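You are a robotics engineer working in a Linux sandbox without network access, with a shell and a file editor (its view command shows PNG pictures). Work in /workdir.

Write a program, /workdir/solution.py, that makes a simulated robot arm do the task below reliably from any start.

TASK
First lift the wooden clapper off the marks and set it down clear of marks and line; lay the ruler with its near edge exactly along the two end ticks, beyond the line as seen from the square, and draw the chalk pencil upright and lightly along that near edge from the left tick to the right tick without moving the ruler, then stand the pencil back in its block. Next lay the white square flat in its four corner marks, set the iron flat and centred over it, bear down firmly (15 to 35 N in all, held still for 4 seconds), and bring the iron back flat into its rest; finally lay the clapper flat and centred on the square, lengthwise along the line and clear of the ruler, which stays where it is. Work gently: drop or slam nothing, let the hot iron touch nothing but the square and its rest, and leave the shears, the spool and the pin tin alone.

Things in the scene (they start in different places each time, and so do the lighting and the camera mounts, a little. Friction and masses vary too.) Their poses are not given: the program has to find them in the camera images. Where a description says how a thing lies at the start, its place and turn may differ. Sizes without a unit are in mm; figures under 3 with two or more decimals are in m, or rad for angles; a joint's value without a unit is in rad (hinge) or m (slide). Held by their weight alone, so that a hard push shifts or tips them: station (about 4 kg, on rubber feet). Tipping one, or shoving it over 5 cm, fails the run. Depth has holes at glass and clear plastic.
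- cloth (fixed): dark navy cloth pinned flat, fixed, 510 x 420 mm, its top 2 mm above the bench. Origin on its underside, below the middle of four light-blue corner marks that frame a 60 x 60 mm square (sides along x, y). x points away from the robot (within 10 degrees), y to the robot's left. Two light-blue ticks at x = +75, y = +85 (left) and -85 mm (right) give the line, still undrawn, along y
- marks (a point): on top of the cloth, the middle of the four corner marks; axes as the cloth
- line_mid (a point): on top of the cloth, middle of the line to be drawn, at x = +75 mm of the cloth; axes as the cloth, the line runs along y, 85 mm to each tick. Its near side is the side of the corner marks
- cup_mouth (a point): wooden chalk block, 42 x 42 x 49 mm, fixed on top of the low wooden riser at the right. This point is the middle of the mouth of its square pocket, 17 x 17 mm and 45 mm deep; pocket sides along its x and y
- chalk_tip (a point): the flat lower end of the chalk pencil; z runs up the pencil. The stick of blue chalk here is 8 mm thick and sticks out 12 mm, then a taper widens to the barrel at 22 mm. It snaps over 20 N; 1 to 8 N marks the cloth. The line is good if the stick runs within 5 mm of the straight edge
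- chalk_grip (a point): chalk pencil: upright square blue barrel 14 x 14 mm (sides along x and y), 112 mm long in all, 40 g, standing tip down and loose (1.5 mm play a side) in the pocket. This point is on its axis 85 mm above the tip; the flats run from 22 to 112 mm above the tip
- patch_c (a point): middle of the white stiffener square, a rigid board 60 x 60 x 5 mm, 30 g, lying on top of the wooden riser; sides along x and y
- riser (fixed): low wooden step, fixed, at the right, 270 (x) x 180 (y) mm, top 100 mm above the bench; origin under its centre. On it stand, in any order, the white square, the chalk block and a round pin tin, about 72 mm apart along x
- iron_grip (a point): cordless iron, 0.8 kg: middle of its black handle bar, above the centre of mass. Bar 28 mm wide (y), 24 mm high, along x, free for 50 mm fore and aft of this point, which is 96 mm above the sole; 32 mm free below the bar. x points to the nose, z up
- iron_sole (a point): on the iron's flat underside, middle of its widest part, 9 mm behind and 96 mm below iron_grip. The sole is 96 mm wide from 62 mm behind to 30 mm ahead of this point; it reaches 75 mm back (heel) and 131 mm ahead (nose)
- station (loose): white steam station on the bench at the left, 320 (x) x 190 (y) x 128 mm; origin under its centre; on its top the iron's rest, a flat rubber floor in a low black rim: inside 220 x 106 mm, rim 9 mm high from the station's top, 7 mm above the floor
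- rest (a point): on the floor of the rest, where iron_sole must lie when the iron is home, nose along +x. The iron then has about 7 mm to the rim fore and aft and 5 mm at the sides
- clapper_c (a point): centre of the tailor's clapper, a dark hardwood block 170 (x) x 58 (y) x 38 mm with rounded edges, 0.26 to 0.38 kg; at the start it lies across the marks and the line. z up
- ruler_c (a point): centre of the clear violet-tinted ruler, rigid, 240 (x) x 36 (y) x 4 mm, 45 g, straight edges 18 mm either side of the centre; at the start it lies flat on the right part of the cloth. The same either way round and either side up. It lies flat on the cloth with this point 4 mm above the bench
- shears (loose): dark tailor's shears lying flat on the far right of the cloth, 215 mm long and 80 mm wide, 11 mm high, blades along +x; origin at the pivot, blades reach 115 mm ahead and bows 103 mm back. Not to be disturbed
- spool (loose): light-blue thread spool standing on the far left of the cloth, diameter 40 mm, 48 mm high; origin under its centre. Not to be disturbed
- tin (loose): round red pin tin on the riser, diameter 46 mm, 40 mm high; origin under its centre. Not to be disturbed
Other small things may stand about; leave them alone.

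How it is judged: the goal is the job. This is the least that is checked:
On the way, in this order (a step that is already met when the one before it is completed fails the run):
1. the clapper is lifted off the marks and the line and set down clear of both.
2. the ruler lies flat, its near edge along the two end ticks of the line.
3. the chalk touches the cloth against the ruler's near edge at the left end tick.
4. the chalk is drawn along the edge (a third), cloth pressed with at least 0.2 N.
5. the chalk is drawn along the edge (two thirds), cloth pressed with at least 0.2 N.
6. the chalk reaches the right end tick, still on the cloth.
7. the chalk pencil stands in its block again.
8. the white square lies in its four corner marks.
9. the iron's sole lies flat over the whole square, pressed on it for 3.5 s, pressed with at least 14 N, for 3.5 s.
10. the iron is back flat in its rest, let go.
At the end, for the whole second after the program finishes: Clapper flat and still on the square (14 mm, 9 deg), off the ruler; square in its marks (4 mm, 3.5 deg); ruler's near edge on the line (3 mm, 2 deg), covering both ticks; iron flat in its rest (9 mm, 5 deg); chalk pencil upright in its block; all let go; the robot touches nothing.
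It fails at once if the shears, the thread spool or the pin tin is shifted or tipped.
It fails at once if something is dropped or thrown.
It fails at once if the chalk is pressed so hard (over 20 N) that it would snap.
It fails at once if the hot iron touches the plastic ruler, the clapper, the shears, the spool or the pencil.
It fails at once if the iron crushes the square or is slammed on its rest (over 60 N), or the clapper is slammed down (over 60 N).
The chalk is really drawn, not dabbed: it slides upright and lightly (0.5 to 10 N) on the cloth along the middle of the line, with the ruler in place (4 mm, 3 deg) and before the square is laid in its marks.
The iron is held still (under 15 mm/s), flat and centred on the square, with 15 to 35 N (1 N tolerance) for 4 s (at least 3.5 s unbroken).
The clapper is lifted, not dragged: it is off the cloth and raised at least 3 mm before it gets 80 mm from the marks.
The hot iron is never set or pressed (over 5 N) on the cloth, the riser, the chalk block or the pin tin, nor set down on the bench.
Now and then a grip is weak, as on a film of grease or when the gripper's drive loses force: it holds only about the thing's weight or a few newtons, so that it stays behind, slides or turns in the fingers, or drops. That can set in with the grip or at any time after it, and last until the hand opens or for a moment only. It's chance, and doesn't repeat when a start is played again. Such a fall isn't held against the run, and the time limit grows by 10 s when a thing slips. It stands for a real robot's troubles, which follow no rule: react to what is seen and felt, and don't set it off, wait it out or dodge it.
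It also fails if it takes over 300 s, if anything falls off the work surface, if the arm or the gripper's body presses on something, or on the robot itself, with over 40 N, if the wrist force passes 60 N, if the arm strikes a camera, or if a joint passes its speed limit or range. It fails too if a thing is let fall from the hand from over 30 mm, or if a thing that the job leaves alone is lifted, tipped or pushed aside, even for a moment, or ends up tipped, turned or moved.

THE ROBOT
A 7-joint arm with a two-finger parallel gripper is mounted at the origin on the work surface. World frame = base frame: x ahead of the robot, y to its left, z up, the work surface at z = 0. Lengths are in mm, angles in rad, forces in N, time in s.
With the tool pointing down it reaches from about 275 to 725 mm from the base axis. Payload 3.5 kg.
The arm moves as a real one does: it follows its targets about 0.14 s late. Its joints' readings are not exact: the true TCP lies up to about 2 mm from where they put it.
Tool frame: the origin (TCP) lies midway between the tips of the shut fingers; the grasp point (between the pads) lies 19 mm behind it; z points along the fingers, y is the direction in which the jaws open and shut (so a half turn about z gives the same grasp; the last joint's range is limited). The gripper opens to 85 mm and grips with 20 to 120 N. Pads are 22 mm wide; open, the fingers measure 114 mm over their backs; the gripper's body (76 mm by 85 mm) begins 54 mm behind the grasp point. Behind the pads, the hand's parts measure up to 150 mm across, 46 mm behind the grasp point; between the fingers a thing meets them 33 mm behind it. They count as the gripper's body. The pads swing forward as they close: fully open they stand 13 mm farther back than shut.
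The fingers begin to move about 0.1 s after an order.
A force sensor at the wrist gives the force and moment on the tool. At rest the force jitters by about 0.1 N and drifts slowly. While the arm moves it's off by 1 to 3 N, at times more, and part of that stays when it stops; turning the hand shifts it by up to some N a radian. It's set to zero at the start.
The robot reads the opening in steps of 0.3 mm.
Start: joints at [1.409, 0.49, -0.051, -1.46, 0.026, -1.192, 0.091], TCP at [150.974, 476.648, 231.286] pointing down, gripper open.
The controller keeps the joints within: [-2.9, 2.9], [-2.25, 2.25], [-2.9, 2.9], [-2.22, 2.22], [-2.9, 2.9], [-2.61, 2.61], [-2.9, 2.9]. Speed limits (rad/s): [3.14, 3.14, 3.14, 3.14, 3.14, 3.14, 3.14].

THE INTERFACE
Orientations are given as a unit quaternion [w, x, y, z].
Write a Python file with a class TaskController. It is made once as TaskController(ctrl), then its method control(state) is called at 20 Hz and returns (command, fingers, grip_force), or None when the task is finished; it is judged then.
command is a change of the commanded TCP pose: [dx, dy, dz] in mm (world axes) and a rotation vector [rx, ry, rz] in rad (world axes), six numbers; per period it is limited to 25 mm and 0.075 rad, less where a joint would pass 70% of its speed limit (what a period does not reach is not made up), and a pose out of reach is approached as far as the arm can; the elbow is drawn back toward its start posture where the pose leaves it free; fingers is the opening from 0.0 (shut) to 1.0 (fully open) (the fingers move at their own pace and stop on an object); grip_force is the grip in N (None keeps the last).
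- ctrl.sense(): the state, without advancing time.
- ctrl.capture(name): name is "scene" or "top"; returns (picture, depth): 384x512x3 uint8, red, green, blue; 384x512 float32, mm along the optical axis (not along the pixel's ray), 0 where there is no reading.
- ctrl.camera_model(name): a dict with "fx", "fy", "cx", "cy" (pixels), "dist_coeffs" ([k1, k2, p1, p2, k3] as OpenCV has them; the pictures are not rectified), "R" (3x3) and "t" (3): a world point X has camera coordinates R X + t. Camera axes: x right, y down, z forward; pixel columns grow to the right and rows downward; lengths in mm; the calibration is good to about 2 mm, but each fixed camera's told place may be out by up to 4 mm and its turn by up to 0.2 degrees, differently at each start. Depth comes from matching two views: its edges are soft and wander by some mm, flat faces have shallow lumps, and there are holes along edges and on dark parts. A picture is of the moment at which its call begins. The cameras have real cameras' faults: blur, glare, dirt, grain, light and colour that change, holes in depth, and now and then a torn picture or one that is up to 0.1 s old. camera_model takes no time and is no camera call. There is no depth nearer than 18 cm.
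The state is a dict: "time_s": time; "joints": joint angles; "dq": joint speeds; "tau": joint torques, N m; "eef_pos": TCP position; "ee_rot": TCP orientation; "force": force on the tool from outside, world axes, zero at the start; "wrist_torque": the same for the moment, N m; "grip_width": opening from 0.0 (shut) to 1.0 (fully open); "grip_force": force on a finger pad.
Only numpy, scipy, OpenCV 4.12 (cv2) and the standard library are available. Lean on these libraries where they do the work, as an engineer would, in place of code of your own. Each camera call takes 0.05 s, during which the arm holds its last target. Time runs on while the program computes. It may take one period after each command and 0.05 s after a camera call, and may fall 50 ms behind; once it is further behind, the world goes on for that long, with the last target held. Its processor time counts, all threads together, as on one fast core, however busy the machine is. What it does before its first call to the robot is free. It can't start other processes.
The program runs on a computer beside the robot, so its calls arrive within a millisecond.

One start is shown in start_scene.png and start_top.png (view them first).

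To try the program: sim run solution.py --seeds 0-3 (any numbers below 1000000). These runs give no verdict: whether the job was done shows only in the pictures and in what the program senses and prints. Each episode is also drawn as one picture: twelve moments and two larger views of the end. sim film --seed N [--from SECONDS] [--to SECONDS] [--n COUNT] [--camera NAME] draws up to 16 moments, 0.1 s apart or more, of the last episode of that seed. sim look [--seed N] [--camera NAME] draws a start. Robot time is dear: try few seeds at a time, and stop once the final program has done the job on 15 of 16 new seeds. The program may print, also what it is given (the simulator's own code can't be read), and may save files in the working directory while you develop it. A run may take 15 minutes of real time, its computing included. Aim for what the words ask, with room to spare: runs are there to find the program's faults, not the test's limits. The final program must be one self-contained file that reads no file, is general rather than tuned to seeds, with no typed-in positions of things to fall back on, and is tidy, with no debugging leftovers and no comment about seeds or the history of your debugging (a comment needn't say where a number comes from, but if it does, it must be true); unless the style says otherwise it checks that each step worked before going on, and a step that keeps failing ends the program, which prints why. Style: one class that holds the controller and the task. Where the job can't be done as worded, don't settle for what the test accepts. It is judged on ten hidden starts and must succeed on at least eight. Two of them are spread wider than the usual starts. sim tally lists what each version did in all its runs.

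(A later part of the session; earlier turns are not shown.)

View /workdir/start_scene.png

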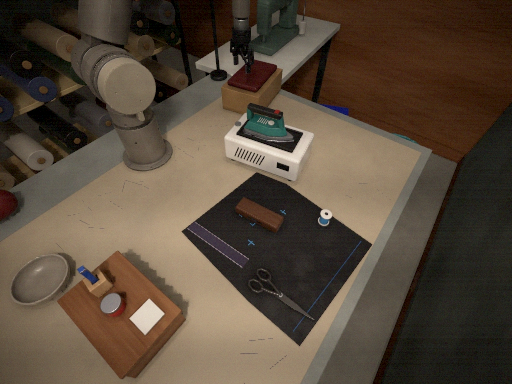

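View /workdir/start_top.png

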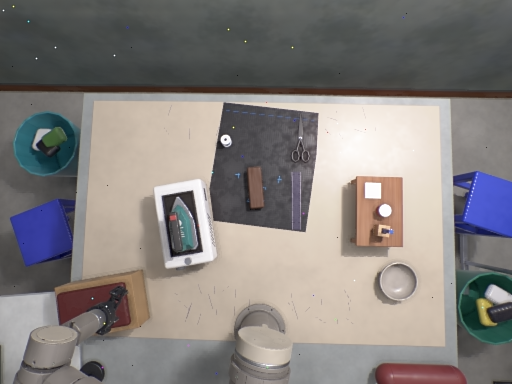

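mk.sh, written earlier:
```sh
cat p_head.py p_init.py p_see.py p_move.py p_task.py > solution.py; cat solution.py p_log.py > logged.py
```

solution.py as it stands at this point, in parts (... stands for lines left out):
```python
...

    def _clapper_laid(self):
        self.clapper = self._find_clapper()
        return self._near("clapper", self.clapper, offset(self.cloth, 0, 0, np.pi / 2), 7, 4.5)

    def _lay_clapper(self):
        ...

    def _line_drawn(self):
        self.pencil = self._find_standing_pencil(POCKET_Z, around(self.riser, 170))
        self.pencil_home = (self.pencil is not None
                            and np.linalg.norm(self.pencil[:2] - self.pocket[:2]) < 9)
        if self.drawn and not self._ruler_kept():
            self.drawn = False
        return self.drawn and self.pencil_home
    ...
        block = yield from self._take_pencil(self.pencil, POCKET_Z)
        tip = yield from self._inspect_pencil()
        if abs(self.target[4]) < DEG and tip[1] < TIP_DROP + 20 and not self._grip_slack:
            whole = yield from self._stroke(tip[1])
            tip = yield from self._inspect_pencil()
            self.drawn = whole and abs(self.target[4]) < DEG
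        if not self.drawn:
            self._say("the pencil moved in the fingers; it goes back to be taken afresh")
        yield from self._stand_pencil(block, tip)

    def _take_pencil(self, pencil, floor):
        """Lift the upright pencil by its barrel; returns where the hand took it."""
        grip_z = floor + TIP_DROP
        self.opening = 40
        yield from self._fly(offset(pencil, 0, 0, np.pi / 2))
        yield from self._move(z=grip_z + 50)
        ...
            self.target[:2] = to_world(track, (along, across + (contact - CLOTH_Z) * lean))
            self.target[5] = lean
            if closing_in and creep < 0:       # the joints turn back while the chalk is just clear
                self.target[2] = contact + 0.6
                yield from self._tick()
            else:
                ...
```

```bash
cd /workdir; python3 - <<'E'
s=open('p_task.py').read()
s=s.replace("self.target[2] = contact + 0.6","self.target[2] = contact + (2.0 if period < 10 else 0.5)")
s=s.replace("tries=5","tries=6").replace("np.pi / 2), 7, 4.5)","np.pi / 2), 8, 5)")
s=s.replace('''        self.pencil_home = (self.pencil is not None
                            and np.linalg.norm(self.pencil[:2] - self.pocket[:2]) < 9)
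        if self.drawn and not self._ruler_kept():
            self.drawn = False
''','''        self.pencil_home = (self.pencil is not None
                            and self._near("pencil", self.pencil, self.pocket, 8, 1))
''').replace('''            whole = yield from self._stroke(tip[1])
            tip = yield from self._inspect_pencil()
            self.drawn = whole and abs(self.target[4]) < DEG
''','''            self.drawn = yield from self._stroke(tip[1])
            tip = yield from self._inspect_pencil()
            self.drawn = self.drawn and abs(self.target[4]) < DEG
''').replace('''        yield from self._stand_pencil(block, tip)

''','''        yield from self._stand_pencil(block, tip)
        if self.drawn:
            yield from self._look()
            self.drawn = self._ruler_kept()

''',1)
open('p_task.py','w').write(s)
E
sh mk.sh; awk 'length>100{print FILENAME": "FNR}' solution.py; wc -l solution.py; sed -n 1,560p solution.py
```

```bash
cd /workdir; sed -n '561,$p' solution.py
```

```text
solution.py: 421
solution.py: 441
1258 solution.py
"""Mark a line along a ruler, then press a stiffener square with an iron and a clapper.

Poses on the bench are arrays (x, y, yaw) in mm and rad. Things are found by fitting their
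known outlines to the pictures and depth of both cameras; heights are found by touch. The task
is a generator that yields one command per control period.
"""
from collections import deque
from types import SimpleNamespace

import cv2
import numpy as np
from scipy.ndimage import gaussian_filter1d, map_coordinates
from scipy.optimize import least_squares
from scipy.spatial import cKDTree
from scipy.spatial.transform import Rotation

cv2.setNumThreads(1)

DT = 0.05
DEG = np.pi / 180

# Outline of the cloth panel in its own frame (origin at the marks), counter-clockwise.
CLOTH = np.array([(379.5, 189.5), (0.5, 198.3), (-129.3, 164.7),
                  (-129.3, -219.2), (202.4, -229.1), (379.8, -219.8)])
LINE_X, TICK_Y = 75.0, 85.0
CLOTH_Z, RISER_Z, POCKET_Z, REST_Z = 2.0, 100.0, 104.0, 130.0
BENCH = (60, 980, -760, 760)           # x and y limits of the part of the bench that is searched
PLAN, CELL = (60, 760, -560, 560), 5   # limits and cell size of the obstacle maps
GLASS_Z = 90.0                         # height assumed for a clear thing, which has no depth

MAX_OPENING = 85.0
# The open hand: (height above the fingertips, half extents along tool x and y from there up).
HAND_SECTIONS = ((12, (12, 57)), (45, (20, 75)), (60, (38, 43)))
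TRAVEL_Z = 275.0                       # fingertip height that clears the iron and the pencil

TIP_DROP = 66.0                        # from the TCP down to the chalk's tip, when freshly gripped
CHALK_FORCE, CHALK_SPEED = 4.3, 18.0
CHALK_GAP = 1.0                        # between the stick and the ruler's edge
WRIST_CREEPS = (1.5, -4.0)             # mm/s outward or inward, kept up while drawing
WRIST_HEIGHT = 400.0                   # from the chalk's tip up to the wrist
MAX_LEAN = 4 * DEG
IRON_GRIP = 74.0                       # from the TCP down to the iron's sole
IRON_CARRY_Z = REST_Z + IRON_GRIP + 36
IRON_WEIGHT = 7.85
IRON_FORCE = 25.0                      # on the square, the iron's weight included


def rot(angle):
    c, s = np.cos(angle), np.sin(angle)
    return np.array([[c, -s], [s, c]])


def wrap(angle, period=2 * np.pi):
    return (angle + period / 2) % period - period / 2


def to_world(pose, points):
    return np.asarray(points, float) @ rot(pose[2]).T + pose[:2]


def to_local(pose, points):
    return (np.asarray(points, float) - pose[:2]) @ rot(pose[2])


def offset(pose, x, y, turn=0.0):
    return np.r_[to_world(pose, (x, y)), pose[2] + turn]


def box(length, width):
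    return np.array([(1, 1), (-1, 1), (-1, -1), (1, -1)]) * (length / 2, width / 2)


def around(pose, radius):
    return pose[0] - radius, pose[0] + radius, pose[1] - radius, pose[1] + radius


class Failure(Exception):
    """The job cannot go on."""


class Slip(Failure):
    """One attempt at a step went wrong; the step may be tried again."""


class TaskController:
    def __init__(self, ctrl):
        self.ctrl = ctrl
        self.cams = [self._open_camera(name) for name in ("top", "scene")]
        self.bias = np.zeros(2)        # where the cameras see a point less where the arm feels it
        self.bias_cov = 4.0 * np.eye(2)
        self._take_reading_as_target()  # target: x, y, z, yaw, pitch and roll of the tool
        self.opening, self.squeeze = MAX_OPENING, 40.0
        self.forces = deque(maxlen=14)
        self.unloaded = np.zeros(3)    # wrist force just before the present contact
        self.held = None
        self.laid = {}                 # hand pose at which a thing was let go, until it is seen
        self.look_side = 1
        self.drawn = self.pressed = False
        self.task = self._job()

    def control(self, state):
        self.state = state
        self.forces.append(np.asarray(state["force"]))
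        try:
            next(self.task)
        except StopIteration:
            return None
        position, attitude = self._within_reach(self.target[:3]), self._attitude(*self.target[3:])
        command = np.r_[position - self.sent_position,
                        (attitude * self.sent_attitude.inv()).as_rotvec()]
        self.sent_position, self.sent_attitude = position, attitude
        return command, self.opening / MAX_OPENING, self.squeeze

    def _say(self, text):
        print(f"[{self.state['time_s']:5.1f} s] {text}")

    # ------------------------------------------------------------------ cameras

    def _open_camera(self, name):
        model = self.ctrl.camera_model(name)
        K = np.array([[model["fx"], 0, model["cx"]], [0, model["fy"], model["cy"]], [0, 0, 1.0]])
        dist, R = np.asarray(model["dist_coeffs"], float), np.asarray(model["R"], float)
        pixels = np.dstack(np.meshgrid(np.arange(512.0), np.arange(384.0))).reshape(-1, 1, 2)
        rays = cv2.undistortPoints(pixels, K, dist).reshape(384, 512, 2)
        return SimpleNamespace(name=name, K=K, dist=dist, R=R, centre=-R.T @ model["t"],
                               rays=np.dstack([rays, np.ones((384, 512))]), depth_scale=1.0)

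    def _snap(self, cams=None, count=5):
        """Take a burst with each camera; the median rejects grain and torn pictures."""
        for cam in cams or self.cams:
            pictures, depths = zip(*(self.ctrl.capture(cam.name) for _ in range(count)))
            cam.rgb = np.sort(pictures, axis=0)[1:-1].mean(axis=0, dtype=np.float32)
            cam.grey = cam.rgb.mean(axis=2)
            depths = np.array(depths)
            readings = (depths > 0).sum(axis=0)
            cam.holes = (1 - readings / count).astype(np.float32)
            cam.depth = depths.sum(axis=0) / np.maximum(readings, 1)
            self._lift_depth(cam)

    @staticmethod
    def _lift_depth(cam):
        cam.points = (cam.rays * (cam.depth * cam.depth_scale)[..., None]) @ cam.R + cam.centre
        cam.points[cam.depth == 0] = np.nan
        cam.height = np.nan_to_num(cam.points[..., 2]).astype(np.float32)

    @staticmethod
    def _project(cam, xy, z):
        points = np.insert(np.reshape(xy, (-1, 2)), 2, z, axis=1)
        uv = cv2.projectPoints((points - cam.centre) @ cam.R.T, np.zeros(3), np.zeros(3),
                               cam.K, cam.dist)[0]
        return uv.reshape(np.shape(xy))

    def _sample(self, cam, images, xy, z):
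        uv = self._project(cam, xy, z)
        return [map_coordinates(image, [uv[..., 1], uv[..., 0]], order=1, mode="nearest")
                for image in images]

    @staticmethod
    def _rectify(cam, image, z, region, cell):
        """Resample a picture on the level plane z; columns run along x and rows along y."""
        x0, x1, y0, y1 = region
        to_camera = cam.R @ np.column_stack([(cell, 0, 0), (0, cell, 0), (x0, y0, z) - cam.centre])
        size = int((x1 - x0) / cell), int((y1 - y0) / cell)
        maps = cv2.initUndistortRectifyMap(cam.K, cam.dist, np.linalg.inv(to_camera), np.eye(3),
                                           size, cv2.CV_32FC1)
        return cv2.remap(image.astype(np.float32), *maps, cv2.INTER_LINEAR,
                         borderMode=cv2.BORDER_REPLICATE)

    def _plan_view(self, feature, z, region, cell):
        return np.mean([self._rectify(cam, feature(cam), z, region, cell) for cam in self.cams], 0)

    @staticmethod
    def _level(z, band):
        """Feature that is 1 where the depth shows a surface at height z."""
        return lambda cam: np.clip(2 - 2 * np.abs(cam.height - z) / band, 0, 1)

    # ------------------------------------------------------------------ outline fitting

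    @staticmethod
    def _stencil(outline, yaw, cell, margin=0.0):
        half = int((np.linalg.norm(outline, axis=1).max() + margin) / cell) + 2
        mask = np.zeros((2 * half + 1, 2 * half + 1), np.uint8)
        corners = np.round((outline @ rot(yaw).T / cell + half) * 16).astype(np.int32)
        cv2.fillPoly(mask, [corners], 1, shift=4)
        return cv2.distanceTransform(1 - mask, cv2.DIST_L2, 3) * cell

    def _search(self, feature, outline, z, region, yaws, cell=4.0, border=12.0):
        """The pose at which the feature is highest inside the outline against just outside."""
        view = self._plan_view(feature, z, region, cell)
        best_score, best = -np.inf, None
        for yaw in yaws:
            outside = self._stencil(outline, yaw, cell, border)
            inner, ring = outside == 0, (outside > 0) & (outside <= border)
            kernel = (inner / inner.sum() - ring / ring.sum()).astype(np.float32)
            scores = cv2.filter2D(view, -1, kernel, borderType=cv2.BORDER_REPLICATE)
            _, score, _, (col, row) = cv2.minMaxLoc(scores)
            if score > best_score:
                best_score = score
                best = np.array([region[0] + col * cell, region[2] + row * cell, yaw])
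        return best, best_score

    @staticmethod
    def _outline_samples(outline, sides=None):
        points, normals = [], []
        for side in sides or range(len(outline)):
            start, end = outline[side], outline[(side + 1) % len(outline)]
            length = np.linalg.norm(end - start)
            along = (end - start) / length
            steps = np.linspace(6, length - 6, int(length / 3))
            points.append(start + steps[:, None] * along)
            normals.append(np.tile((along[1], -along[0]), (len(steps), 1)))
        return np.vstack(points), np.vstack(normals)

    def _edges(self, cam, image, pose, points, normals, z, span, ridge=False):
        """Where the image falls outward (or peaks, for a ridge) near the model's points.

        Returns the places found and which of them are distinct and not hidden by something higher.
        """
        steps = np.arange(-span - 4, span + 4.1, 1.0)
        base, outward = to_world(pose, points), normals @ rot(pose[2]).T
        profile, height = self._sample(cam, (image, cam.height),
                                       base[:, None] + steps[:, None] * outward[:, None], z)
        response = -gaussian_filter1d(profile, 2.0, axis=1, order=2 if ridge else 1,
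                                      mode="nearest")[:, 4:-4]
        peak = response.argmax(axis=1)
        inner = np.clip(peak, 1, response.shape[1] - 2)
        low, mid, high = (response[np.arange(len(peak)), inner + k] for k in (-1, 0, 1))
        shift = inner - span + (high - low) / np.maximum(4 * mid - 2 * low - 2 * high, 1e-9)
        good = (peak == inner) & (height.max(axis=1) < z + 12)
        good &= mid > max(0.3 * np.median(mid[good]), 1e-3) if good.any() else False
        return base + shift[:, None] * outward, good

    def _refine(self, feature, outline, z, pose, spans=(9, 5), sides=None, ridge=False):
        """Fit an outline to the edges seen by both cameras; also returns the share that fit."""
        points, normals = self._outline_samples(outline, sides)
        images = [feature(cam) for cam in self.cams]
        for span in spans:
            found = [self._edges(cam, image, pose, points, normals, z, span, ridge)
                     for cam, image in zip(self.cams, images)]

            def misfit(p):
                gaps = [((to_local(p, seen) - points) * normals).sum(axis=1)[good] - swell
                        for (seen, good), swell in zip(found, p[3:])]
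                return np.concatenate(gaps + [p[3:], 0.05 * (p[:2] - pose[:2])])

            fit = least_squares(misfit, np.r_[pose, 0, 0], loss="cauchy", f_scale=2.0,
                                x_scale=[1, 1, 0.01, 1, 1], xtol=1e-5, ftol=1e-5)
            pose = fit.x[:3]
        return pose, np.sum(np.abs(fit.fun[:-4]) < 3) / (2 * len(points))

    def _register(self):
        """Find the cloth, and correct both cameras so that they agree on it and on the bench."""
        def darkness(cam):
            return -np.log(cam.grey + 20)

        pose, _ = self._search(darkness, CLOTH, CLOTH_Z, (150, 1050, -500, 500),
                               np.arange(-20, 21, 2.5) * DEG, cell=6.0, border=24.0)
        points, normals = self._outline_samples(CLOTH)
        pose, _ = self._refine(lambda cam: -cam.grey, CLOTH, CLOTH_Z, pose, spans=(20, 12))
        edge_rays, bench_rays = [], []
        for cam in self.cams:
            seen, good = self._edges(cam, -cam.grey, pose, points, normals, CLOTH_Z, 10)
            edge_rays.append(((np.insert(seen, 2, CLOTH_Z, axis=1) - cam.centre)[good], good))
            cloud = cam.points[::6, ::6].reshape(-1, 3)
            local = to_local(pose, cloud[:, :2])
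            on_cloth = np.all((local > CLOTH.min(0) - 10) & (local < CLOTH.max(0) + 10), axis=1)
            bare = (np.abs(cloud[:, 2]) < 12) & ~on_cloth & self._within(cloud, BENCH)
            bench_rays.append(cloud[bare] - cam.centre)

        # Per camera: turn, shift, depth scale, and the swell of edges by blur and glare.
        spread = np.r_[[0.1 * DEG] * 3, [2.2] * 3, 0.003, 0.7]

        def misfit(p):
            gaps = []
            for cam, q, (rays, good), bench in zip(self.cams, p[3:].reshape(2, 8) * spread,
                                                   edge_rays, bench_rays):
                turn, centre = Rotation.from_rotvec(q[:3]).as_matrix(), cam.centre + q[3:6]
                rays = rays @ turn.T
                seen = centre[:2] + rays[:, :2] * ((CLOTH_Z - centre[2]) / rays[:, 2:])
                gap = ((to_local(p, seen) - points[good]) * normals[good]).sum(axis=1) - q[7]
                gaps += [gap / 2.5, (centre[2] + (1 + q[6]) * bench @ turn[2]) / 4.0]
            soft = np.concatenate(gaps)
            return np.r_[np.sign(soft) * np.sqrt(np.log1p(soft ** 2)), p[3:]]

        fit = least_squares(misfit, np.r_[pose, np.zeros(16)], method="lm",
                            x_scale=np.r_[1, 1, 0.005, np.ones(16)], xtol=1e-6, ftol=1e-6)
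        for cam, q in zip(self.cams, fit.x[3:].reshape(2, 8) * spread):
            cam.R = cam.R @ Rotation.from_rotvec(q[:3]).as_matrix().T
            cam.centre = cam.centre + q[3:6]
            cam.depth_scale *= 1 + q[6]
            self._lift_depth(cam)
        self.cloth, share = self._refine(lambda cam: -cam.grey, CLOTH, CLOTH_Z, fit.x[:3], (5,))
        if share < 0.5 or not self._ticks_seen():
            raise Slip("the cloth and its ticks were not found")

    @staticmethod
    def _within(points, region):
        x, y = points[..., 0], points[..., 1]
        return (x > region[0]) & (x < region[1]) & (y > region[2]) & (y < region[3])

    def _ticks_seen(self):
        """Whether each end tick is bluer than the cloth about it, where the outline puts it."""
        for side in (TICK_Y, -TICK_Y):
            view = self._plan_view(lambda cam: cam.rgb[..., 2] - cam.rgb[..., 0], CLOTH_Z,
                                   around(to_world(self.cloth, (LINE_X, side)), 20), 2.0)
            if view[8:13, 8:13].mean() < np.median(view) + 4:
                return False
        return True

    # ------------------------------------------------------------------ finding things

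    def _find_solid(self, name, size, z, region):
        """Pose and height of an oblong flat top near height z, from depth alone."""
        pose, score = self._search(self._level(z, 14), box(*size), z, region,
                                   np.arange(-90, 90, 6) * DEG)
        top = self.cams[0]
        near = np.all(np.abs(to_local(pose, top.points[..., :2])) < np.add(size, 24) / 2, axis=2)
        near &= np.abs(top.height - z) < 14
        if score < 0.48 or near.sum() < 50:
            raise Slip(f"the {name} was not found")
        face = top.points[near & (top.height > np.median(top.height[near]) - 6)]
        axis = np.linalg.eigh(np.cov(face[:, :2].T))[1][:, 1]
        pose = np.r_[face[:, :2].mean(axis=0), wrap(np.arctan2(axis[1], axis[0]), np.pi)]
        return pose, np.median(face[:, 2])

    def _find_clapper(self):
        return self._find_solid("clapper", (168, 56), 41, BENCH)[0]

    def _find_riser(self):
        top, outline = self._level(RISER_Z, 14), box(270, 180)
        pose, score = self._search(top, outline, RISER_Z, (120, 900, -760, 0),
                                   np.arange(-40, 41, 4) * DEG)
        if score < 0.5:
            raise Slip("the riser was not found")
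        return self._refine(top, outline, RISER_Z, pose)[0]

    def _find_rest(self):
        """The rest point: the station is found by depth, then the black rim on its white top."""
        def raised(cam):
            return cam.height > REST_Z - 15

        def dark_top(cam):
            return np.where(raised(cam), 255 - cam.grey, 0)

        station, score = self._search(raised, box(320, 190), REST_Z, (150, 900, 100, 760),
                                      np.arange(-40, 41, 4) * DEG, cell=5.0)
        outline = box(236, 122)
        rim, _ = self._search(dark_top, outline, REST_Z + 4, around(station, 220),
                              station[2] + np.arange(-4, 5, 2) * DEG, cell=3.0)
        rim, share = self._refine(lambda cam: -cam.grey, outline, REST_Z + 4, rim)
        rest = offset(rim, -28, 0)
        if score < 0.5 or share < 0.3:
            raise Slip("the iron's rest was not found")
        return rest

    def _find_iron(self, floor, region):
        """The grip point and handle height of the iron, standing on a floor of the given height."""
        pose, height = self._find_solid("iron", (134, 28), floor + 108, region)
        ahead, behind = (self._sample(self.cams[0], [self.cams[0].height],
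                                      to_world(pose, [(x, 0)]), floor + 25)[0] for x in (95, -95))
        return (offset(pose, 7, 0) if ahead > behind else offset(pose, -7, 0, np.pi)), height

    def _find_ruler(self):
        """The clear ruler leaves a hole in the depth, and its long edges show as bright lines."""
        pose, score = self._search(lambda cam: cam.holes, box(240, 36), 5.0, BENCH,
                                   np.arange(-90, 90, 4) * DEG)
        pose, _ = self._refine(lambda cam: cam.holes, box(240, 36), 5.0, pose)
        pose, share = self._refine(lambda cam: cam.grey, box(230, 34), 6.0, pose, spans=(6, 4),
                                   sides=(0, 2), ridge=True)
        if score < 0.4 or share < 0.3:
            raise Slip("the ruler was not found")
        return pose

    def _find_square(self):
        """The white square: at the marks, on the riser, or wherever else it may have fallen."""
        def whiteness(cam):
            return cam.rgb.min(axis=2)

        for z, region in ((CLOTH_Z + 5, around(self.cloth, 110)),
                          (RISER_Z + 5, around(self.riser, 170)), (6.0, PLAN)):
            def white_and_level(cam):
                return whiteness(cam) * np.interp(cam.height - z, (-5, -1, 7, 12), (0.5, 1, 1, 0.5))

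            pose, score = self._search(white_and_level, box(60, 60), z, region,
                                       np.arange(-45, 45, 7.5) * DEG, cell=2.5, border=8.0)
            pose, share = self._refine(whiteness, box(60, 60), z, pose, spans=(7, 4, 4))
            face = to_world(pose, self._outline_samples(box(36, 36))[0])
            height = np.median([self._sample(cam, [cam.height], face, z) for cam in self.cams])
            if score > 25 and share > 0.55 and 2.3 < height - self._floor(pose) < 16:
                return pose
        raise Slip("the square was not found")

    @staticmethod
    def _blueness(cam):
        return np.maximum(cam.rgb[..., 2] - cam.rgb[..., :2].max(axis=2), 0)

    def _find_standing_pencil(self, floor, region):
        """An upright pencil, or None: each camera's bearing to the blue barrel gives a plane."""
        cloud = np.vstack([
            cam.points[(np.abs(cam.height - floor - 95) < 30) & (self._blueness(cam) > 4)
                       & self._within(cam.points, region)] for cam in self.cams])[:, :2]
        crowd = cKDTree(cloud).query_ball_point(cloud, 14, return_length=True)
        if crowd.max(initial=0) < 15:
            return None
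        axis = cloud[crowd.argmax()]
        across = np.arange(-16, 16.1, 1.0)
        for _ in range(3):
            normals, distances = [], []
            for cam in self.cams:
                bearing = axis - cam.centre[:2]
                normal = rot(np.pi / 2) @ bearing / np.linalg.norm(bearing)
                blue = self._blueness(cam)
                profile = np.mean([self._sample(cam, [blue], axis + across[:, None] * normal, z)[0]
                                   for z in floor + np.arange(60, 113, 5)], axis=0)
                weight = np.clip(profile - 0.25 * profile.max(), 0, 0.5 * profile.max())
                if profile.max() < 5:
                    return None
                normals.append(normal)
                distances.append(normal @ axis + np.average(across, weights=weight))
            axis = np.linalg.solve(normals, distances)
        heights = self.cams[0].height[np.linalg.norm(self.cams[0].points[..., :2] - axis, axis=2) < 30]
        slim = np.mean(heights > floor + 70) < 0.4
        return np.r_[axis, self.riser[2]] if slim else None

    def _find_lying_pencil(self):
        """The middle of a fallen pencil's barrel, with the yaw pointing to its tip."""
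        found = []
        for floor, region in ((1.0, PLAN), (RISER_Z, around(self.riser, 170))):
            def blue_and_raised(cam):
                return self._blueness(cam) * (np.abs(cam.height - floor - 14) < 9)

            pose, score = self._search(blue_and_raised, box(90, 14), floor + 11, region,
                                       np.arange(-90, 90, 5) * DEG, cell=3.0)
            found.append((score, floor, pose))
        score, floor, pose = max(found, key=lambda entry: entry[0])
        if score < 4:
            raise Slip("the pencil was not found")
        pose, _ = self._refine(self._blueness, box(90, 14), floor + 11, pose, spans=(7, 5))

        def sticking_out(end):
            strips = to_world(pose, [[(end * x, y) for x in range(52, 65, 3)] for y in (0, 16, -16)])
            total = 0.0
            for cam in self.cams:
                *colours, height = self._sample(cam, [*cam.rgb.transpose(2, 0, 1), cam.height],
                                                strips, floor + 8)
                total += np.mean([np.abs(c[0] - c[1:]).min(axis=0) for c in colours]) / 5
                total += np.mean(height[0] - height[1:].mean(axis=0))
            return total

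        return pose if sticking_out(1) > sticking_out(-1) else offset(pose, 0, 0, np.pi)

    def _find_held_tip(self):
        """How far the held pencil's tip is ahead of the TCP (along the hand's heading) and below.

        The pencil stays in the plane between the jaws, so its outline in one depth view places it.
        """
        cam, heading = self.cams[1], rot(self.target[3])
        tcp = self.state["eef_pos"] + np.r_[self.bias, 0]
        rays = cam.rays @ cam.R
        reach = ((tcp - cam.centre)[:2] @ heading[:, 1]) / (rays[..., :2] @ heading[:, 1])
        spots = cam.centre + rays * reach[..., None] - tcp
        spots = np.dstack([spots[..., :2] @ heading[:, 0], -spots[..., 2]])
        aloft = ((np.abs(cam.depth - reach) < 55) & (np.linalg.norm(spots, axis=2) < 130)
                 & (spots[..., 1] > 0))
        count, labels, stats, _ = cv2.connectedComponentsWithStats(aloft.astype(np.uint8))
        if count < 2:
            raise Failure("the pencil in the hand cannot be seen")
        spots = spots[labels == 1 + stats[1:, cv2.CC_STAT_AREA].argmax()]
        axis = spots[spots[:, 1] > spots[:, 1].max() - 28].mean(axis=0) - self._grasp_point()
        axis /= np.linalg.norm(axis)
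        length = np.sort((spots - self._grasp_point()) @ axis)[-3:].mean()
        return self._grasp_point() + axis * length

    def _grasp_point(self):
        """The point between the pads: ahead of the TCP and below it."""
        return 19 * np.array([np.sin(self.target[4]), -np.cos(self.target[4])])

    # ------------------------------------------------------------------ motion

    @staticmethod
    def _attitude(yaw, pitch, roll):
        """Tool pointing down with its x axis at the given yaw; pitch is about the jaw axis."""
        return Rotation.from_euler("xyz", [np.pi + roll, pitch, yaw])

    @staticmethod
    def _within_reach(position):
        """High up the arm reaches less far, so far targets are drawn in as they rise."""
        limit = np.interp(position[2], (170, 215, TRAVEL_Z), (745, 725, 678))
        return np.r_[position[:2] * min(1, limit / np.linalg.norm(position[:2])), position[2]]

    def _take_reading_as_target(self):
        """With the arm at rest, reset the record of the commanded pose."""
        self.state = self.ctrl.sense()
        self.sent_position = np.array(self.state["eef_pos"], float)
        self.sent_attitude = Rotation.from_quat(np.roll(self.state["ee_rot"], -1))
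        roll, pitch, yaw = self.sent_attitude.as_euler("xyz")
        self.target = np.r_[self.sent_position, yaw, pitch, wrap(roll - np.pi)]

    @property
    def _z(self):
        return self.state["eef_pos"][2]

    @property
    def _width(self):
        return self.state["grip_width"] * MAX_OPENING

    @property
    def _hand(self):
        """The hand's commanded pose in the cameras' frame."""
        return np.r_[self.target[:2] + self.bias, self.target[3]]

    @property
    def _grip_slack(self):
        return self.state["grip_force"] < 0.4 * self.squeeze

    def _force(self, samples=1):
        return np.mean(list(self.forces)[-samples:], axis=0)

    def _tick(self):
        """Let one period pass, watching the wrist force and the grip."""
        yield
        if self.held and self._width < self.held.width - 4:
            name, self.held = self.held.name, None
            raise Slip(f"the {name} left the fingers")
        if self.held and abs(self.state["grip_force"] - self.held.pad_force) > 4:
            self.held.shifted = True
        if np.linalg.norm(self._force()) > 40:
            self.target[:3] = self.state["eef_pos"] + self._force() / 20
            for _ in range(8):
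                yield
            raise Slip("the hand ran into something")

    def _wait(self, seconds):
        for _ in range(round(seconds / DT)):
            yield from self._tick()

    def _settle(self, tolerance=0.4):
        """Wait for the arm to arrive; make up for commands that the controller cut short."""
        for _ in range(2):
            for _ in range(24):
                yield from self._tick()
                error = np.linalg.norm(self.state["eef_pos"] - self.sent_position)
                if error < tolerance and np.abs(self.state["dq"]).max() < 0.03:
                    return
            if error < 1.5 or self._force(4)[2] > 5:
                return
            goal = self.target
            self._take_reading_as_target()
            yield from self._move(np.r_[goal[:2] + self.bias, goal[3]], goal[2], 50, *goal[4:])

    def _move(self, pose=None, z=None, speed=190.0, pitch=None, roll=None, arc=False, guard=None):
        """A smooth move, straight or in an arc about the base; fails above a guard force."""
        start, goal = self.target.copy(), self.target.copy()
        if pose is not None:
            goal[:2], goal[3] = pose[:2] - self.bias, pose[2]
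        for index, value in ((2, z), (4, pitch), (5, roll)):
            goal[index] = goal[index] if value is None else value
        dx, dy, dz, dyaw, dpitch, droll = np.abs(goal - start)
        distance = np.linalg.norm([dx, dy, dz])
        ends = [complex(*end[:2]) for end in (start, goal)]
```

```text
        wrist_turn = abs(goal[3] - start[3] - np.angle(ends[1] / ends[0]))
        acceleration = 600.0 if self.held else 1200.0
        duration = max(distance / speed, np.sqrt(5.8 * distance / acceleration),
                       max(dyaw / 0.7, wrist_turn / 0.9) + (dpitch + droll) / 0.3, 0.3)
        unloaded = self._force(4)[2]
        for u in np.linspace(0, 1, int(duration / DT) + 2)[1:]:
            u = u ** 3 * (10 - 15 * u + 6 * u * u)
            self.target = goal - (1 - u) * (goal - start)
            if arc:
                place = ends[0] * (ends[1] / ends[0]) ** u
                self.target[:2] = place.real, place.imag
            yield from self._tick()
            if guard and self._force()[2] - unloaded > guard:
                self.target[2] = self._z + 2
                raise Slip("something was in the way on the way down")

    def _fly(self, pose, pitch=0.0):
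        """Go to above a place at a height that clears everything on the bench."""
        if self.target[2] < TRAVEL_Z - 20:
            yield from self._move(z=TRAVEL_Z)
        yield from self._move(pose, TRAVEL_Z, pitch=pitch, roll=0.0, arc=True)

    def _descend(self, z, early=4.0, threshold=2.5, creep=4.0, fastest=120.0, yielding=False):
        """Lower the hand onto something expected at height z, or up to `early` above it.

        Returns the height of contact, or None if nothing was met. A yielding hand gives way to
        side forces. If the load may have shifted in the fingers, it creeps from higher up.
        """
        yield from self._settle(1.0)
        at_start = self.unloaded = self._force(4)
        speed, last_stop, pause = 0.0, None, 0
        wary = bool(self.held and self.held.shifted)
        while self.target[2] > z - 6:
            push = self._force() - self.unloaded
            if yielding:
                side = push[:2] - np.clip(push[:2], -0.9, 0.9)
                self.target[:2] += np.clip(0.06 * side, -0.4, 0.4)
            elif last_stop is None and speed > 0 and push[2] < threshold:
                self.unloaded = np.median(list(self.forces)[:-5], axis=0)
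            limit = threshold + 0.05 * speed
            if pause:
                pause -= 1
            elif push[2] > limit or self._force()[2] - at_start[2] > limit + 6:
                self.target[2] = self._z + np.clip((push[2] - threshold) / 30, 0, 1)
                if self._z < z + 3 or (last_stop is not None and last_stop - self._z < 0.8):
                    return self._z
                speed, last_stop, pause = 0.0, self._z, 6      # too high to be sure: feel again
            else:
                above = self.target[2] - z
                wanted = (1.2 if wary else 2.0) * creep + 4 * max(above - early, 0)
                if above < 3 or (last_stop is not None and last_stop - self._z < 1.5):
                    wanted = creep
                speed = min(wanted, fastest, speed + 30)
                self.target[2] -= speed * DT
            yield from self._tick()
        return None

    def _bear(self, wanted, gain):
        """One period of force control along z; returns the force felt."""
        now, before = (self.forces[k][2] - self.unloaded[2] for k in (-1, -2))
        self.target[2] += np.clip(gain * (now - wanted + 3 * (now - before)), -0.25, 0.6)
        yield from self._tick()
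        return self._force()[2] - self.unloaded[2]

    def _look(self):
        """Withdraw to where the arm hides nothing, and take fresh pictures."""
        bearing = 0.6 * self.look_side
        yaw = np.clip(self.target[3], bearing - 2.0, bearing + 2.0)
        yield from self._fly(np.r_[rot(bearing) @ (305, 0), yaw])
        yield from self._wait(0.4)
        self._snap()
        self._take_reading_as_target()

    def _learn_bias(self, name, seen):
        """The jaws centre what they lay down, so seeing it there measures the bias across them."""
        hand = self.laid.pop(name, None)
        if hand is None:
            return
        across = rot(hand[2])[:, 1]
        surprise = across @ (seen[:2] - hand[:2])
        if abs(surprise) < 7:
            gain = self.bias_cov @ across / (across @ self.bias_cov @ across + 0.1)
            self.bias = self.bias + gain * surprise
            self.bias_cov = self.bias_cov - np.outer(gain, across @ self.bias_cov) + 0.5 * np.eye(2)

    # ------------------------------------------------------------------ gripping

    @staticmethod
    def _tip_setback(opening):
        """How far the fingertips stand behind the TCP: they swing on links about 57 mm long."""
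        return 57 * (np.cos(0.1) - np.cos(np.arcsin(opening / 114 - np.sin(0.1))))

    @staticmethod
    def _facing(pose, wanted, period=np.pi):
        """The same grasp, with its yaw as near to the wanted one as symmetry allows."""
        return np.r_[pose[:2], wanted + wrap(pose[2] - wanted, period)]

    def _plan_turn(self, start, goal, period):
        """Hand poses that take a thing from start to goal with the wrist near its middle."""
        turn = wrap(goal[2] - start[2], period)
        bearing = np.arctan2(start[1] + goal[1], start[0] + goal[0])
        start = self._facing(start, bearing - turn / 2)
        return start, np.r_[goal[:2], start[2] + turn]

    def _close_on(self, name, width, squeeze, yielding=False):
        """Shut the fingers gently; a yielding hand follows a thing that cannot come to it."""
        self.squeeze, free = squeeze, self._force(4)
        across = rot(self.target[3])[:, 1]
        periods_left = 14 if yielding else 7
        while periods_left:
            step = 2.0 if self.opening > width + 8 else 1.0
            self.opening = self.opening - step if self.opening > width - 4 else 0
            periods_left -= self.opening == 0
            yield from self._tick()
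            push = self._force() - free
            self.target[2] += np.clip(0.025 * (push[2] - 2), 0, 0.4)
            if yielding:
                self.target[:2] += across * np.clip(0.03 * across @ push[:2], -0.5, 0.5)
        if abs(self._width + 1 - width) > 3:
            raise Slip(f"the fingers shut to {self._width:.1f} mm on the {name}")
        self.held = SimpleNamespace(name=name, width=self._width, free=free[2],
                                    pad_force=self.state["grip_force"], shifted=False)

    def _grip(self, name, width, squeeze, yielding=False):
        """Take hold, and take hold afresh if the pads feel slack."""
        z = self.target[2]
        for _ in range(3):
            yield from self._close_on(name, width, squeeze, yielding)
            if not self._grip_slack:
                return
            self._say(f"the grip on the {name} is slack")
            yield from self._release()
            yield from self._move(z=z)
        raise Slip(f"the grip on the {name} stays slack")

    def _release(self, extra=14.0):
        self.held = None
        wide = min(self._width + extra, MAX_OPENING)
        self.opening = self._width
        while self.opening < wide:
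            self.opening = min(self.opening + 2.0, wide)
            yield from self._tick()
        yield from self._wait(0.25)

    def _feel_surface(self, pose, floor, opening, spare=3.0):
        """Bring the open fingertips down on a surface; returns the hand's height there."""
        self.opening = opening
        touching = floor - self._tip_setback(opening)
        yield from self._fly(pose)
        surface = yield from self._descend(touching, early=spare + 5, fastest=220)
        if surface is None or surface > touching + spare:
            raise Slip("the fingertips did not come down on the surface")
        return surface

    def _pick_thin(self, name, pose, width, floor):
        """Pinch a thin flat thing just above the surface; returns the height above it."""
        surface = yield from self._feel_surface(pose, floor, width + 16, spare=5.5)
        grip_z = surface + self._tip_setback(width + 16) - self._tip_setback(width) + 0.7
        yield from self._move(z=grip_z)
        yield from self._settle(0.25)
        yield from self._grip(name, width, 45)
        return grip_z - floor

    def _comes_along(self, weight):
        """Raise the held thing a little and feel whether its weight hangs on the hand."""
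        yield from self._move(z=self.target[2] + 8, speed=15)
        yield from self._wait(0.4)
        return self.held.free - self._force(4)[2] > 0.7 * weight and not self._grip_slack

    def _regrip(self, z, width):
        """Give a thing that is slipping back to its support and take it afresh."""
        name = self.held.name
        self._say(f"the {name} slips; taking hold again")
        if self.target[2] > z + 2:
            yield from self._descend(z, early=10)
        yield from self._release()
        yield from self._move(z=z)
        yield from self._settle()
        yield from self._grip(name, width, self.squeeze, yielding=True)

    def _lift_heavy(self, z, width, weight):
        for _ in range(3):
            if (yield from self._comes_along(weight)):
                return
            yield from self._regrip(z, width)
        raise Slip(f"the {self.held.name} keeps staying behind")

    def _lay(self, z, early=4.0, threshold=2.5):
        """Set the held thing down where the hand should come to height z, and let go."""
        if (yield from self._descend(z, early, threshold)) is None:
            self._say(f"the {self.held.name} met no resistance at the surface")
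        else:
            for _ in range(5):
                yield from self._bear(threshold, 0.015)
            self.laid[self.held.name] = np.r_[self.state["eef_pos"][:2] + self.bias, self.target[3]]
        self.target[2] = max(self.target[2], self._z)
        yield from self._release()

    # ------------------------------------------------------------------ the job

    def _job(self):
        try:
            yield from self._move(z=TRAVEL_Z)
            yield from self._wait(0.8)
            yield from self._achieve("surveying the bench", self._survey, self._look)
            yield from self._achieve("clearing the marks", self._clapper_parked, self._park_clapper)
            yield from self._achieve("laying the ruler", self._ruler_laid, self._lay_ruler)
            yield from self._achieve("drawing the line", self._line_drawn, self._draw_line)
            yield from self._achieve("laying the square", self._square_laid, self._lay_square)
            yield from self._achieve("pressing", self._square_pressed, self._press_square)
            yield from self._achieve("laying the clapper", self._clapper_laid, self._lay_clapper)
            yield from self._achieve("straightening the ruler", self._ruler_kept, self._lay_ruler)
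            self._say("done")
        except Failure as failure:
            self._say(f"giving up: {failure}")

    def _achieve(self, name, is_done, act, tries=6):
        """Act and look again until the pictures show that the step is done."""
        reason = "the result is not good enough"
        for attempt in range(tries + 1):
            try:
                if is_done():
                    return
                if attempt == tries:
                    break
                self._say(name)
                yield from act()
            except Slip as slip:
                reason = slip
                self._say(f"{name}: {slip}")
                yield from self._free_hand()
            yield from self._look()
        raise Failure(f"{name} keeps failing: {reason}")

    def _free_hand(self):
        """After a mishap, leave the hand empty without letting anything fall."""
        try:
            yield from self._wait(0.3)
            if self.held and self.held.name == "iron":
                yield from self._return_iron(offset(self.rest, 9, 0))
            elif self.held and self.held.name == "pencil":
                tip = yield from self._inspect_pencil()
                yield from self._stand_pencil(offset(self.pocket, 0, 0, np.pi / 2), tip)
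            elif self.held:
                yield from self._descend(-5, early=TRAVEL_Z)
        except Slip as slip:
            self._say(slip)
        yield from self._release(20)

    def _put_right(self):
        """Make good whatever the last step may have pushed out of place."""
        yield from self._achieve("straightening the ruler", self._ruler_kept, self._lay_ruler)
        yield from self._achieve("straightening the square", self._square_kept, self._lay_square)

    def _survey(self):
        self._snap()
        self._take_reading_as_target()
        self._register()
        self.riser = self._find_riser()
        self.rest = self._find_rest()
        self.pocket = self._find_standing_pencil(POCKET_Z, around(self.riser, 150))
        if self.pocket is None:
            raise Slip("the pencil was not found in its block")
        self.iron_at_start, self.handle_height = self._find_iron(REST_Z, around(self.rest, 200))
        return True

    def _floor(self, pose):
        """Height of the surface under a place."""
        if np.all(np.abs(to_local(self.riser, pose[:2])) < (135, 90)):
            return RISER_Z
        place = tuple(to_local(self.cloth, pose[:2]))
        return CLOTH_Z * (cv2.pointPolygonTest(CLOTH.astype(np.float32), place, False) > 0)

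    def _near(self, name, pose, goal, slack, degrees, period=np.pi):
        error, turn = to_local(goal, pose[:2]), wrap(pose[2] - goal[2], period) / DEG
        if np.linalg.norm(error) < 30:
            self._say(f"the {name} is off by {error[0]:.1f}, {error[1]:.1f} mm and {turn:.1f} deg")
        return np.all(np.abs(error) < slack) and abs(turn) < degrees

    def _obstacles(self):
        """Plan maps of how high things stand, the clapper apart, and of anything lying about."""
        top, region = self.cams[0], PLAN
        grid = np.dstack(np.meshgrid(np.arange(*region[:2], CELL), np.arange(*region[2:], CELL)))
        heights = np.zeros(grid.shape[:2], np.float32)
        raised = (cv2.medianBlur(top.height, 3) > 7) & (top.height < TRAVEL_Z - 20)
        cloud = top.points[raised & self._within(top.points, region)]
        col, row = ((cloud[:, :2] - region[::2]) / CELL).astype(int).T
        np.maximum.at(heights, (row, col), cloud[:, 2])
        ruler = np.all(np.abs(to_local(self.ruler, grid)) < (132, 30), axis=2)
        glass = (self._rectify(top, top.holes, 20, region, CELL) > 0.5) & ~ruler
        heights[glass] = np.maximum(heights[glass], GLASS_Z)
        heights[np.all(np.abs(to_local(self.clapper, grid)) < (100, 44), axis=2)] = 0
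        grey = cv2.GaussianBlur(self._rectify(top, top.grey, 0, region, CELL), (0, 0), 0.8)
        spots = np.abs(grey - cv2.medianBlur(grey.astype(np.uint8), 11)) > 0.12 * grey.max()
        return grid, heights, spots | ruler

    def _hand_room(self, pose, floor):
        """The least gap between the open hand, fingertips on the floor, and anything seen."""
        top = self.cams[0]
        nearby = self._within(top.points, around(pose, 130)) & (top.height < TRAVEL_Z - 20)
< truncated lines 301-400 >
...et(pose, 0, 44 * away), speed=25)

    def _lay_ruler(self):
        goal = self._ruler_goal()
        start = self._facing(self.ruler, goal[2] - np.pi / 3)
        beside = np.abs(to_local(self.riser, start[:2])) - (135, 90)
        if beside[0] < 45 and 0 < beside[1] < 74:
            yield from self._rake_ruler(start)
            return
        grip_height = yield from self._pick_thin("ruler", start, 36, self._floor(start))
        far = np.linalg.norm(start[:2] - goal[:2]) > 40
        yield from self._move(z=self.target[2] + (16 if far else 7), speed=60)
        if far:
            yield from self._move(np.r_[self.cloth[:2], start[2]], speed=120)
        yield from self._move(goal, speed=120)
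        yield from self._lay(CLOTH_Z + grip_height, early=16)

    # ------------------------------------------------------------------ chalk

    def _line_drawn(self):
        self.pencil = self._find_standing_pencil(POCKET_Z, around(self.riser, 170))
        self.pencil_home = (self.pencil is not None
                            and self._near("pencil", self.pencil, self.pocket, 8, 1))
        return self.drawn and self.pencil_home

    def _draw_line(self):
        if not self.pencil_home:
            yield from self._recover_pencil()
            return
        yield from self._achieve("straightening the ruler", self._ruler_kept, self._lay_ruler)
        block = yield from self._take_pencil(self.pencil, POCKET_Z)
        tip = yield from self._inspect_pencil()
        if abs(self.target[4]) < DEG and tip[1] < TIP_DROP + 20 and not self._grip_slack:
            self.drawn = yield from self._stroke(tip[1])
            tip = yield from self._inspect_pencil()
            self.drawn = self.drawn and abs(self.target[4]) < DEG
        if not self.drawn:
            self._say("the pencil moved in the fingers; it goes back to be taken afresh")
        yield from self._stand_pencil(block, tip)
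        if self.drawn:
            yield from self._look()
            self.drawn = self._ruler_kept()

    def _take_pencil(self, pencil, floor):
        """Lift the upright pencil by its barrel; returns where the hand took it."""
        grip_z = floor + TIP_DROP
        self.opening = 40
        yield from self._fly(offset(pencil, 0, 0, np.pi / 2))
        yield from self._move(z=grip_z + 50)
        yield from self._move(z=grip_z, speed=60, guard=6)
        yield from self._settle()
        yield from self._grip("pencil", 14, 60, yielding=True)
        taken = self._hand
        yield from self._move(z=grip_z + 4, speed=8)
        yield from self._move(z=TRAVEL_Z, speed=70)
        return taken

    def _inspect_pencil(self):
        """Show the pencil to the scene camera; if it has turned, pitch the hand to right it.

        Returns its tip, ahead of the TCP and below it.
        """
        to_camera = self.cams[1].centre[:2] - self.cloth[:2]
        shown = np.r_[self.cloth[:2], np.arctan2(to_camera[1], to_camera[0]) + np.pi / 2]
        pitch = self.target[4] if abs(self.target[4]) > DEG else 0.0
        for _ in range(3):
            yield from self._fly(shown, pitch)
            yield from self._settle(0.6)
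            self._snap(self.cams[1:])
            tip = self._find_held_tip()
            self._say(f"the chalk's tip is {tip[0]:.1f} mm ahead and {tip[1]:.1f} mm down")
            tilt = np.arctan2(*(tip - self._grasp_point()))
            if abs(tilt) < 4 * DEG:
                break
            pitch += tilt
        return tip if pitch else np.array([0.0, max(tip[1], TIP_DROP - 2)])

    @staticmethod
    def _lean_step(track, along, step, creep):
        """The change of lean that keeps the wrist's reach changing by at least `creep` mm/s."""
        before, after = (np.linalg.norm(to_world(track, (s, 0))) for s in (along - step, along))
        missing = creep * DT - (after - before)
        return missing / WRIST_HEIGHT if missing * creep > 0 else 0.0

    def _plan_lean(self, track, length):
        """The wrist's creep, outward or inward, that needs the least lean; and the first lean."""
        stride = CHALK_SPEED * DT
        sweeps = {creep: 35 * self._lean_step(track, 0, 0, creep)
                  + sum(self._lean_step(track, s, stride, creep)
                        for s in np.arange(0, length, stride)) for creep in WRIST_CREEPS}
        creep = min(sweeps, key=lambda creep: abs(sweeps[creep]))
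        return creep, -sweeps[creep] / 2

    def _stroke(self, drop):
        """Draw along the ruler from tick to tick; returns whether the line was completed.

        Shoulder and elbow stick and jerk when they stand still or turn back, which upsets so light
        a force. The pencil's lean therefore changes by a few degrees along the line, just enough
        to keep them turning one way.
        """
        ruler = self._facing(self.ruler, self.cloth[2] - np.pi / 2)
        ticks = to_local(ruler, to_world(self.cloth, [(LINE_X, TICK_Y), (LINE_X, -TICK_Y)]))[:, 0]
        start, length = offset(ruler, ticks[0] - 1, -18 - 4 - CHALK_GAP), np.ptp(ticks) + 2
        track = np.r_[start[:2] - self.bias, start[2]]
        creep, lean = self._plan_lean(track, length)
        along, across, pace, felt, forces = 0.0, -2.0, 0.0, 0.0, []
        yield from self._move(offset(start, 0, across + drop * lean, np.pi), CLOTH_Z + drop + 50,
                              speed=110, roll=lean, guard=6)
        contact = yield from self._descend(CLOTH_Z + drop, early=12, threshold=1.5, creep=3.0,
                                           fastest=40)
        for period in range(round(20 / DT) if contact is not None else 0):
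            reached, aside = to_local(track, self.state["eef_pos"][:2])
            if self._grip_slack or self._z < contact - 2 or reached > length:
                break
            closing_in = period < 25
            if closing_in:
                across += 2.0 / 25
            else:                      # the chalk only travels while it bears on the cloth
                across -= 0.02 * (aside - (contact - CLOTH_Z) * lean)
                pace = np.clip(min(pace + 0.07, felt - 1.5), 0, 1)
            step = pace * CHALK_SPEED * DT
            along = min(along + step, length + 2)
            lean = np.clip(lean + self._lean_step(track, along, step, creep), -MAX_LEAN, MAX_LEAN)
            self.target[:2] = to_world(track, (along, across + (contact - CLOTH_Z) * lean))
            self.target[5] = lean
            if closing_in and creep < 0:       # the joints turn back while the chalk is just clear
                self.target[2] = contact + (2.0 if period < 10 else 0.5)
                yield from self._tick()
            else:
                felt = yield from self._bear(CHALK_FORCE, 0.02)
            if along > 1:
                forces.append(felt)
        if forces:
            self._say(f"drew {min(along, length):.0f} mm with {min(forces):.1f} to "
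                      f"{max(forces):.1f} N")
        yield from self._move(offset(self._hand, 0, 2), self.target[2] + 3)
        yield from self._move(z=self.target[2] + 10, speed=30)
        return along >= length

    def _stand_pencil(self, block, tip):
        """Feel the tip into the pocket and lower it to the bottom."""
        ahead, drop = tip
        at_bottom = POCKET_Z + drop
        yield from self._fly(offset(block, -ahead, 0), self.target[4])
        for x, y in ((0, 0), (5, 0), (-5, 0), (0, 4), (0, -4), (10, 0), (-10, 0)):
            yield from self._move(offset(block, x - ahead, y))
            met = yield from self._descend(at_bottom, early=45 + 10, threshold=2.5, creep=4.0,
                                           fastest=60, yielding=True)
            if met is None or met < at_bottom + 20:
                break
            yield from self._move(z=max(met, at_bottom + 45) + 8, speed=20)
        else:
            raise Failure("the pencil does not go into its pocket")
        yield from self._release(24)
        yield from self._move(z=self.target[2] + 55, speed=80)

    def _recover_pencil(self):
        """Put a fallen pencil back in its block, whether it has landed on its tip or its side."""
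        standing = self.pencil
        if standing is None:
            standing = self._find_standing_pencil(0, PLAN)
        if standing is None:
            yield from self._raise_pencil()
        else:
            yield from self._take_pencil(standing, self._floor(standing))
            tip = yield from self._inspect_pencil()
            yield from self._stand_pencil(offset(self.pocket, 0, 0, np.pi / 2), tip)

    def _raise_pencil(self):
        """Lay a fallen pencil out on the cloth, take it aslant, and swing it upright."""
        pencil = self._find_lying_pencil()
        floor = self._floor(pencil)
        if self._hand_room(pencil, floor + 8) < 1 and floor == RISER_Z:
            raise Failure("the pencil has fallen where the hand cannot take it")
        laid_out = offset(self.cloth, -10, 0, np.pi / 2)
        start, goal = self._plan_turn(pencil, laid_out, 2 * np.pi)
        surface = yield from self._feel_surface(start, floor, 36, spare=8)
        yield from self._move(z=surface + 2)
        yield from self._grip("pencil", 14, 50)
        yield from self._move(z=floor + (135 if floor == RISER_Z else 60), speed=90)
        yield from self._move(goal, speed=150)
        yield from self._lay(CLOTH_Z + 1, early=10)

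        yield from self._move(z=60)
        self.opening = 34
        yield from self._move(offset(laid_out, -5, 0, -np.pi), pitch=np.pi / 4)
        corner = yield from self._descend(CLOTH_Z + 7.5, early=8)
        if corner is None:
            raise Slip("the fingertips did not come down on the cloth")
        yield from self._move(z=corner + 1.2)
        yield from self._settle()
        yield from self._grip("pencil", 14, 80)
        yield from self._move(z=110, speed=70)
        yield from self._move(z=TRAVEL_Z, pitch=-np.pi / 4)
        yield from self._stand_pencil(offset(self.pocket, 0, 0, -np.pi / 2), (2.0, 73.0))

    # ------------------------------------------------------------------ square

    def _square_laid(self, slack=1.9, degrees=1.8):
        self.square = self._find_square()
        self._learn_bias("square", self.square)
        return self._near("square", self.square, self.cloth, slack, degrees, np.pi / 2)

    def _square_kept(self):
        return self._square_laid(2.4, 2.3)

    def _lay_square(self):
        floor = self._floor(self.square)
        lengthwise = self._facing(self.square, self.riser[2], np.pi / 2)
        crosswise = self._facing(offset(lengthwise, 0, 0, np.pi / 2), self.riser[2])

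        def merit(pose):
            fingers = np.abs(to_local(self.ruler, to_world(pose, [(0, 45), (0, -45)])))
            on_ruler = floor < RISER_Z and np.any(np.all(fingers < (132, 32), axis=1))
            return self._hand_room(pose, floor) - 15 * on_ruler

        start = max(lengthwise, crosswise, key=merit)
        grip_height = yield from self._pick_thin("square", start, 60, floor)
        goal = self._facing(self.cloth, start[2], np.pi / 2)
        far = np.linalg.norm(start[:2] - goal[:2]) > 40
        yield from self._move(z=self.target[2] + (55 if far else 8), speed=90)
        if floor == RISER_Z:
            way_out = to_world(self.riser, (to_local(self.riser, start[:2])[0], 110))
            yield from self._move(np.r_[way_out, start[2]], speed=140)
        yield from self._move(goal, 55 if far else None, speed=140)
        yield from self._lay(CLOTH_Z + grip_height, early=10)

    # ------------------------------------------------------------------ iron

    def _square_pressed(self):
        try:
            self.iron, self.iron_height = self._find_iron(REST_Z, around(self.rest, 200))
        except Slip:
            self.iron, self.iron_height = self._find_iron(4.0, BENCH)
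        self.iron_home = (
            self._near("iron", self.iron, offset(self.rest, 9, 0), (8, 7), 4, 2 * np.pi)
            and abs(self.iron_height - self.handle_height) < 2)
        return self.pressed and self.iron_home

    def _press_square(self):
        """Press the square and bring the iron back; a stray iron is only brought back."""
        home, start = offset(self.rest, 9, 0), self._facing(self.iron, 0, 2 * np.pi)
        grip_z = REST_Z + IRON_GRIP + self.iron_height - self.handle_height
        if self.iron_home:
            yield from self._put_right()
            crept = to_local(self.iron_at_start, self.iron[:2])[0]
            start = offset(home, crept if abs(crept) > 2.5 else 0, 0)
        self.opening = 62
        yield from self._fly(start)
        yield from self._move(z=grip_z + 40, guard=10)
        yield from self._move(z=grip_z, speed=60, guard=8)
        yield from self._settle()
        yield from self._grip("iron", 28, 100, yielding=True)
        if self.iron_home:
            home[:2] += self._hand[:2] - start[:2]
        yield from self._lift_heavy(grip_z, 28, IRON_WEIGHT)
        if self.iron_home:
            on_square = CLOTH_Z + 5 + IRON_GRIP
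            yield from self._move(z=IRON_CARRY_Z, speed=60)
            yield from self._move(offset(np.r_[self.square[:2], self.cloth[2] - np.pi / 2], 9, 0),
                                  speed=160)
            if (yield from self._descend(on_square, early=28, threshold=6)) is None:
                raise Slip("the iron did not meet the square")
            for _ in range(3):
                if self._z < on_square + 4:
                    self.pressed = yield from self._bear_down()
                if self.pressed:
                    break
                yield from self._regrip_on_square(on_square)
            yield from self._move(z=self._z + 0.5)
            yield from self._lift_heavy(on_square, 28, IRON_WEIGHT)
        yield from self._return_iron(home)

    def _regrip_on_square(self, z):
        self.target[2] = min(self.target[2], self._z)
        self._say("the iron has moved in the fingers; taking hold again")
        yield from self._release()
        yield from self._move(z=z, speed=40)
        yield from self._settle()
        yield from self._grip("iron", 28, 100, yielding=True)
        self.unloaded[2] = self.held.free - IRON_WEIGHT

    def _bear_down(self):
        """Hold the pressing force; returns False if the handle slides in the fingers."""
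        contact, steady = self._z, []
        for _ in range(round(12 / DT)):
            felt = yield from self._bear(IRON_FORCE, 0.011)
            if self._z < contact - 3:
                return False
            steady = steady + [felt] if abs(felt - IRON_FORCE) < 6 else []
            if len(steady) * DT > 4.2:
                self._say(f"pressed for 4.2 s with {min(steady):.1f} to {max(steady):.1f} N")
                return True
        return False

    def _return_iron(self, home):
        yield from self._move(z=IRON_CARRY_Z, speed=110)
        yield from self._move(home, speed=160)
        yield from self._lay(REST_Z + IRON_GRIP, early=35, threshold=7)
```

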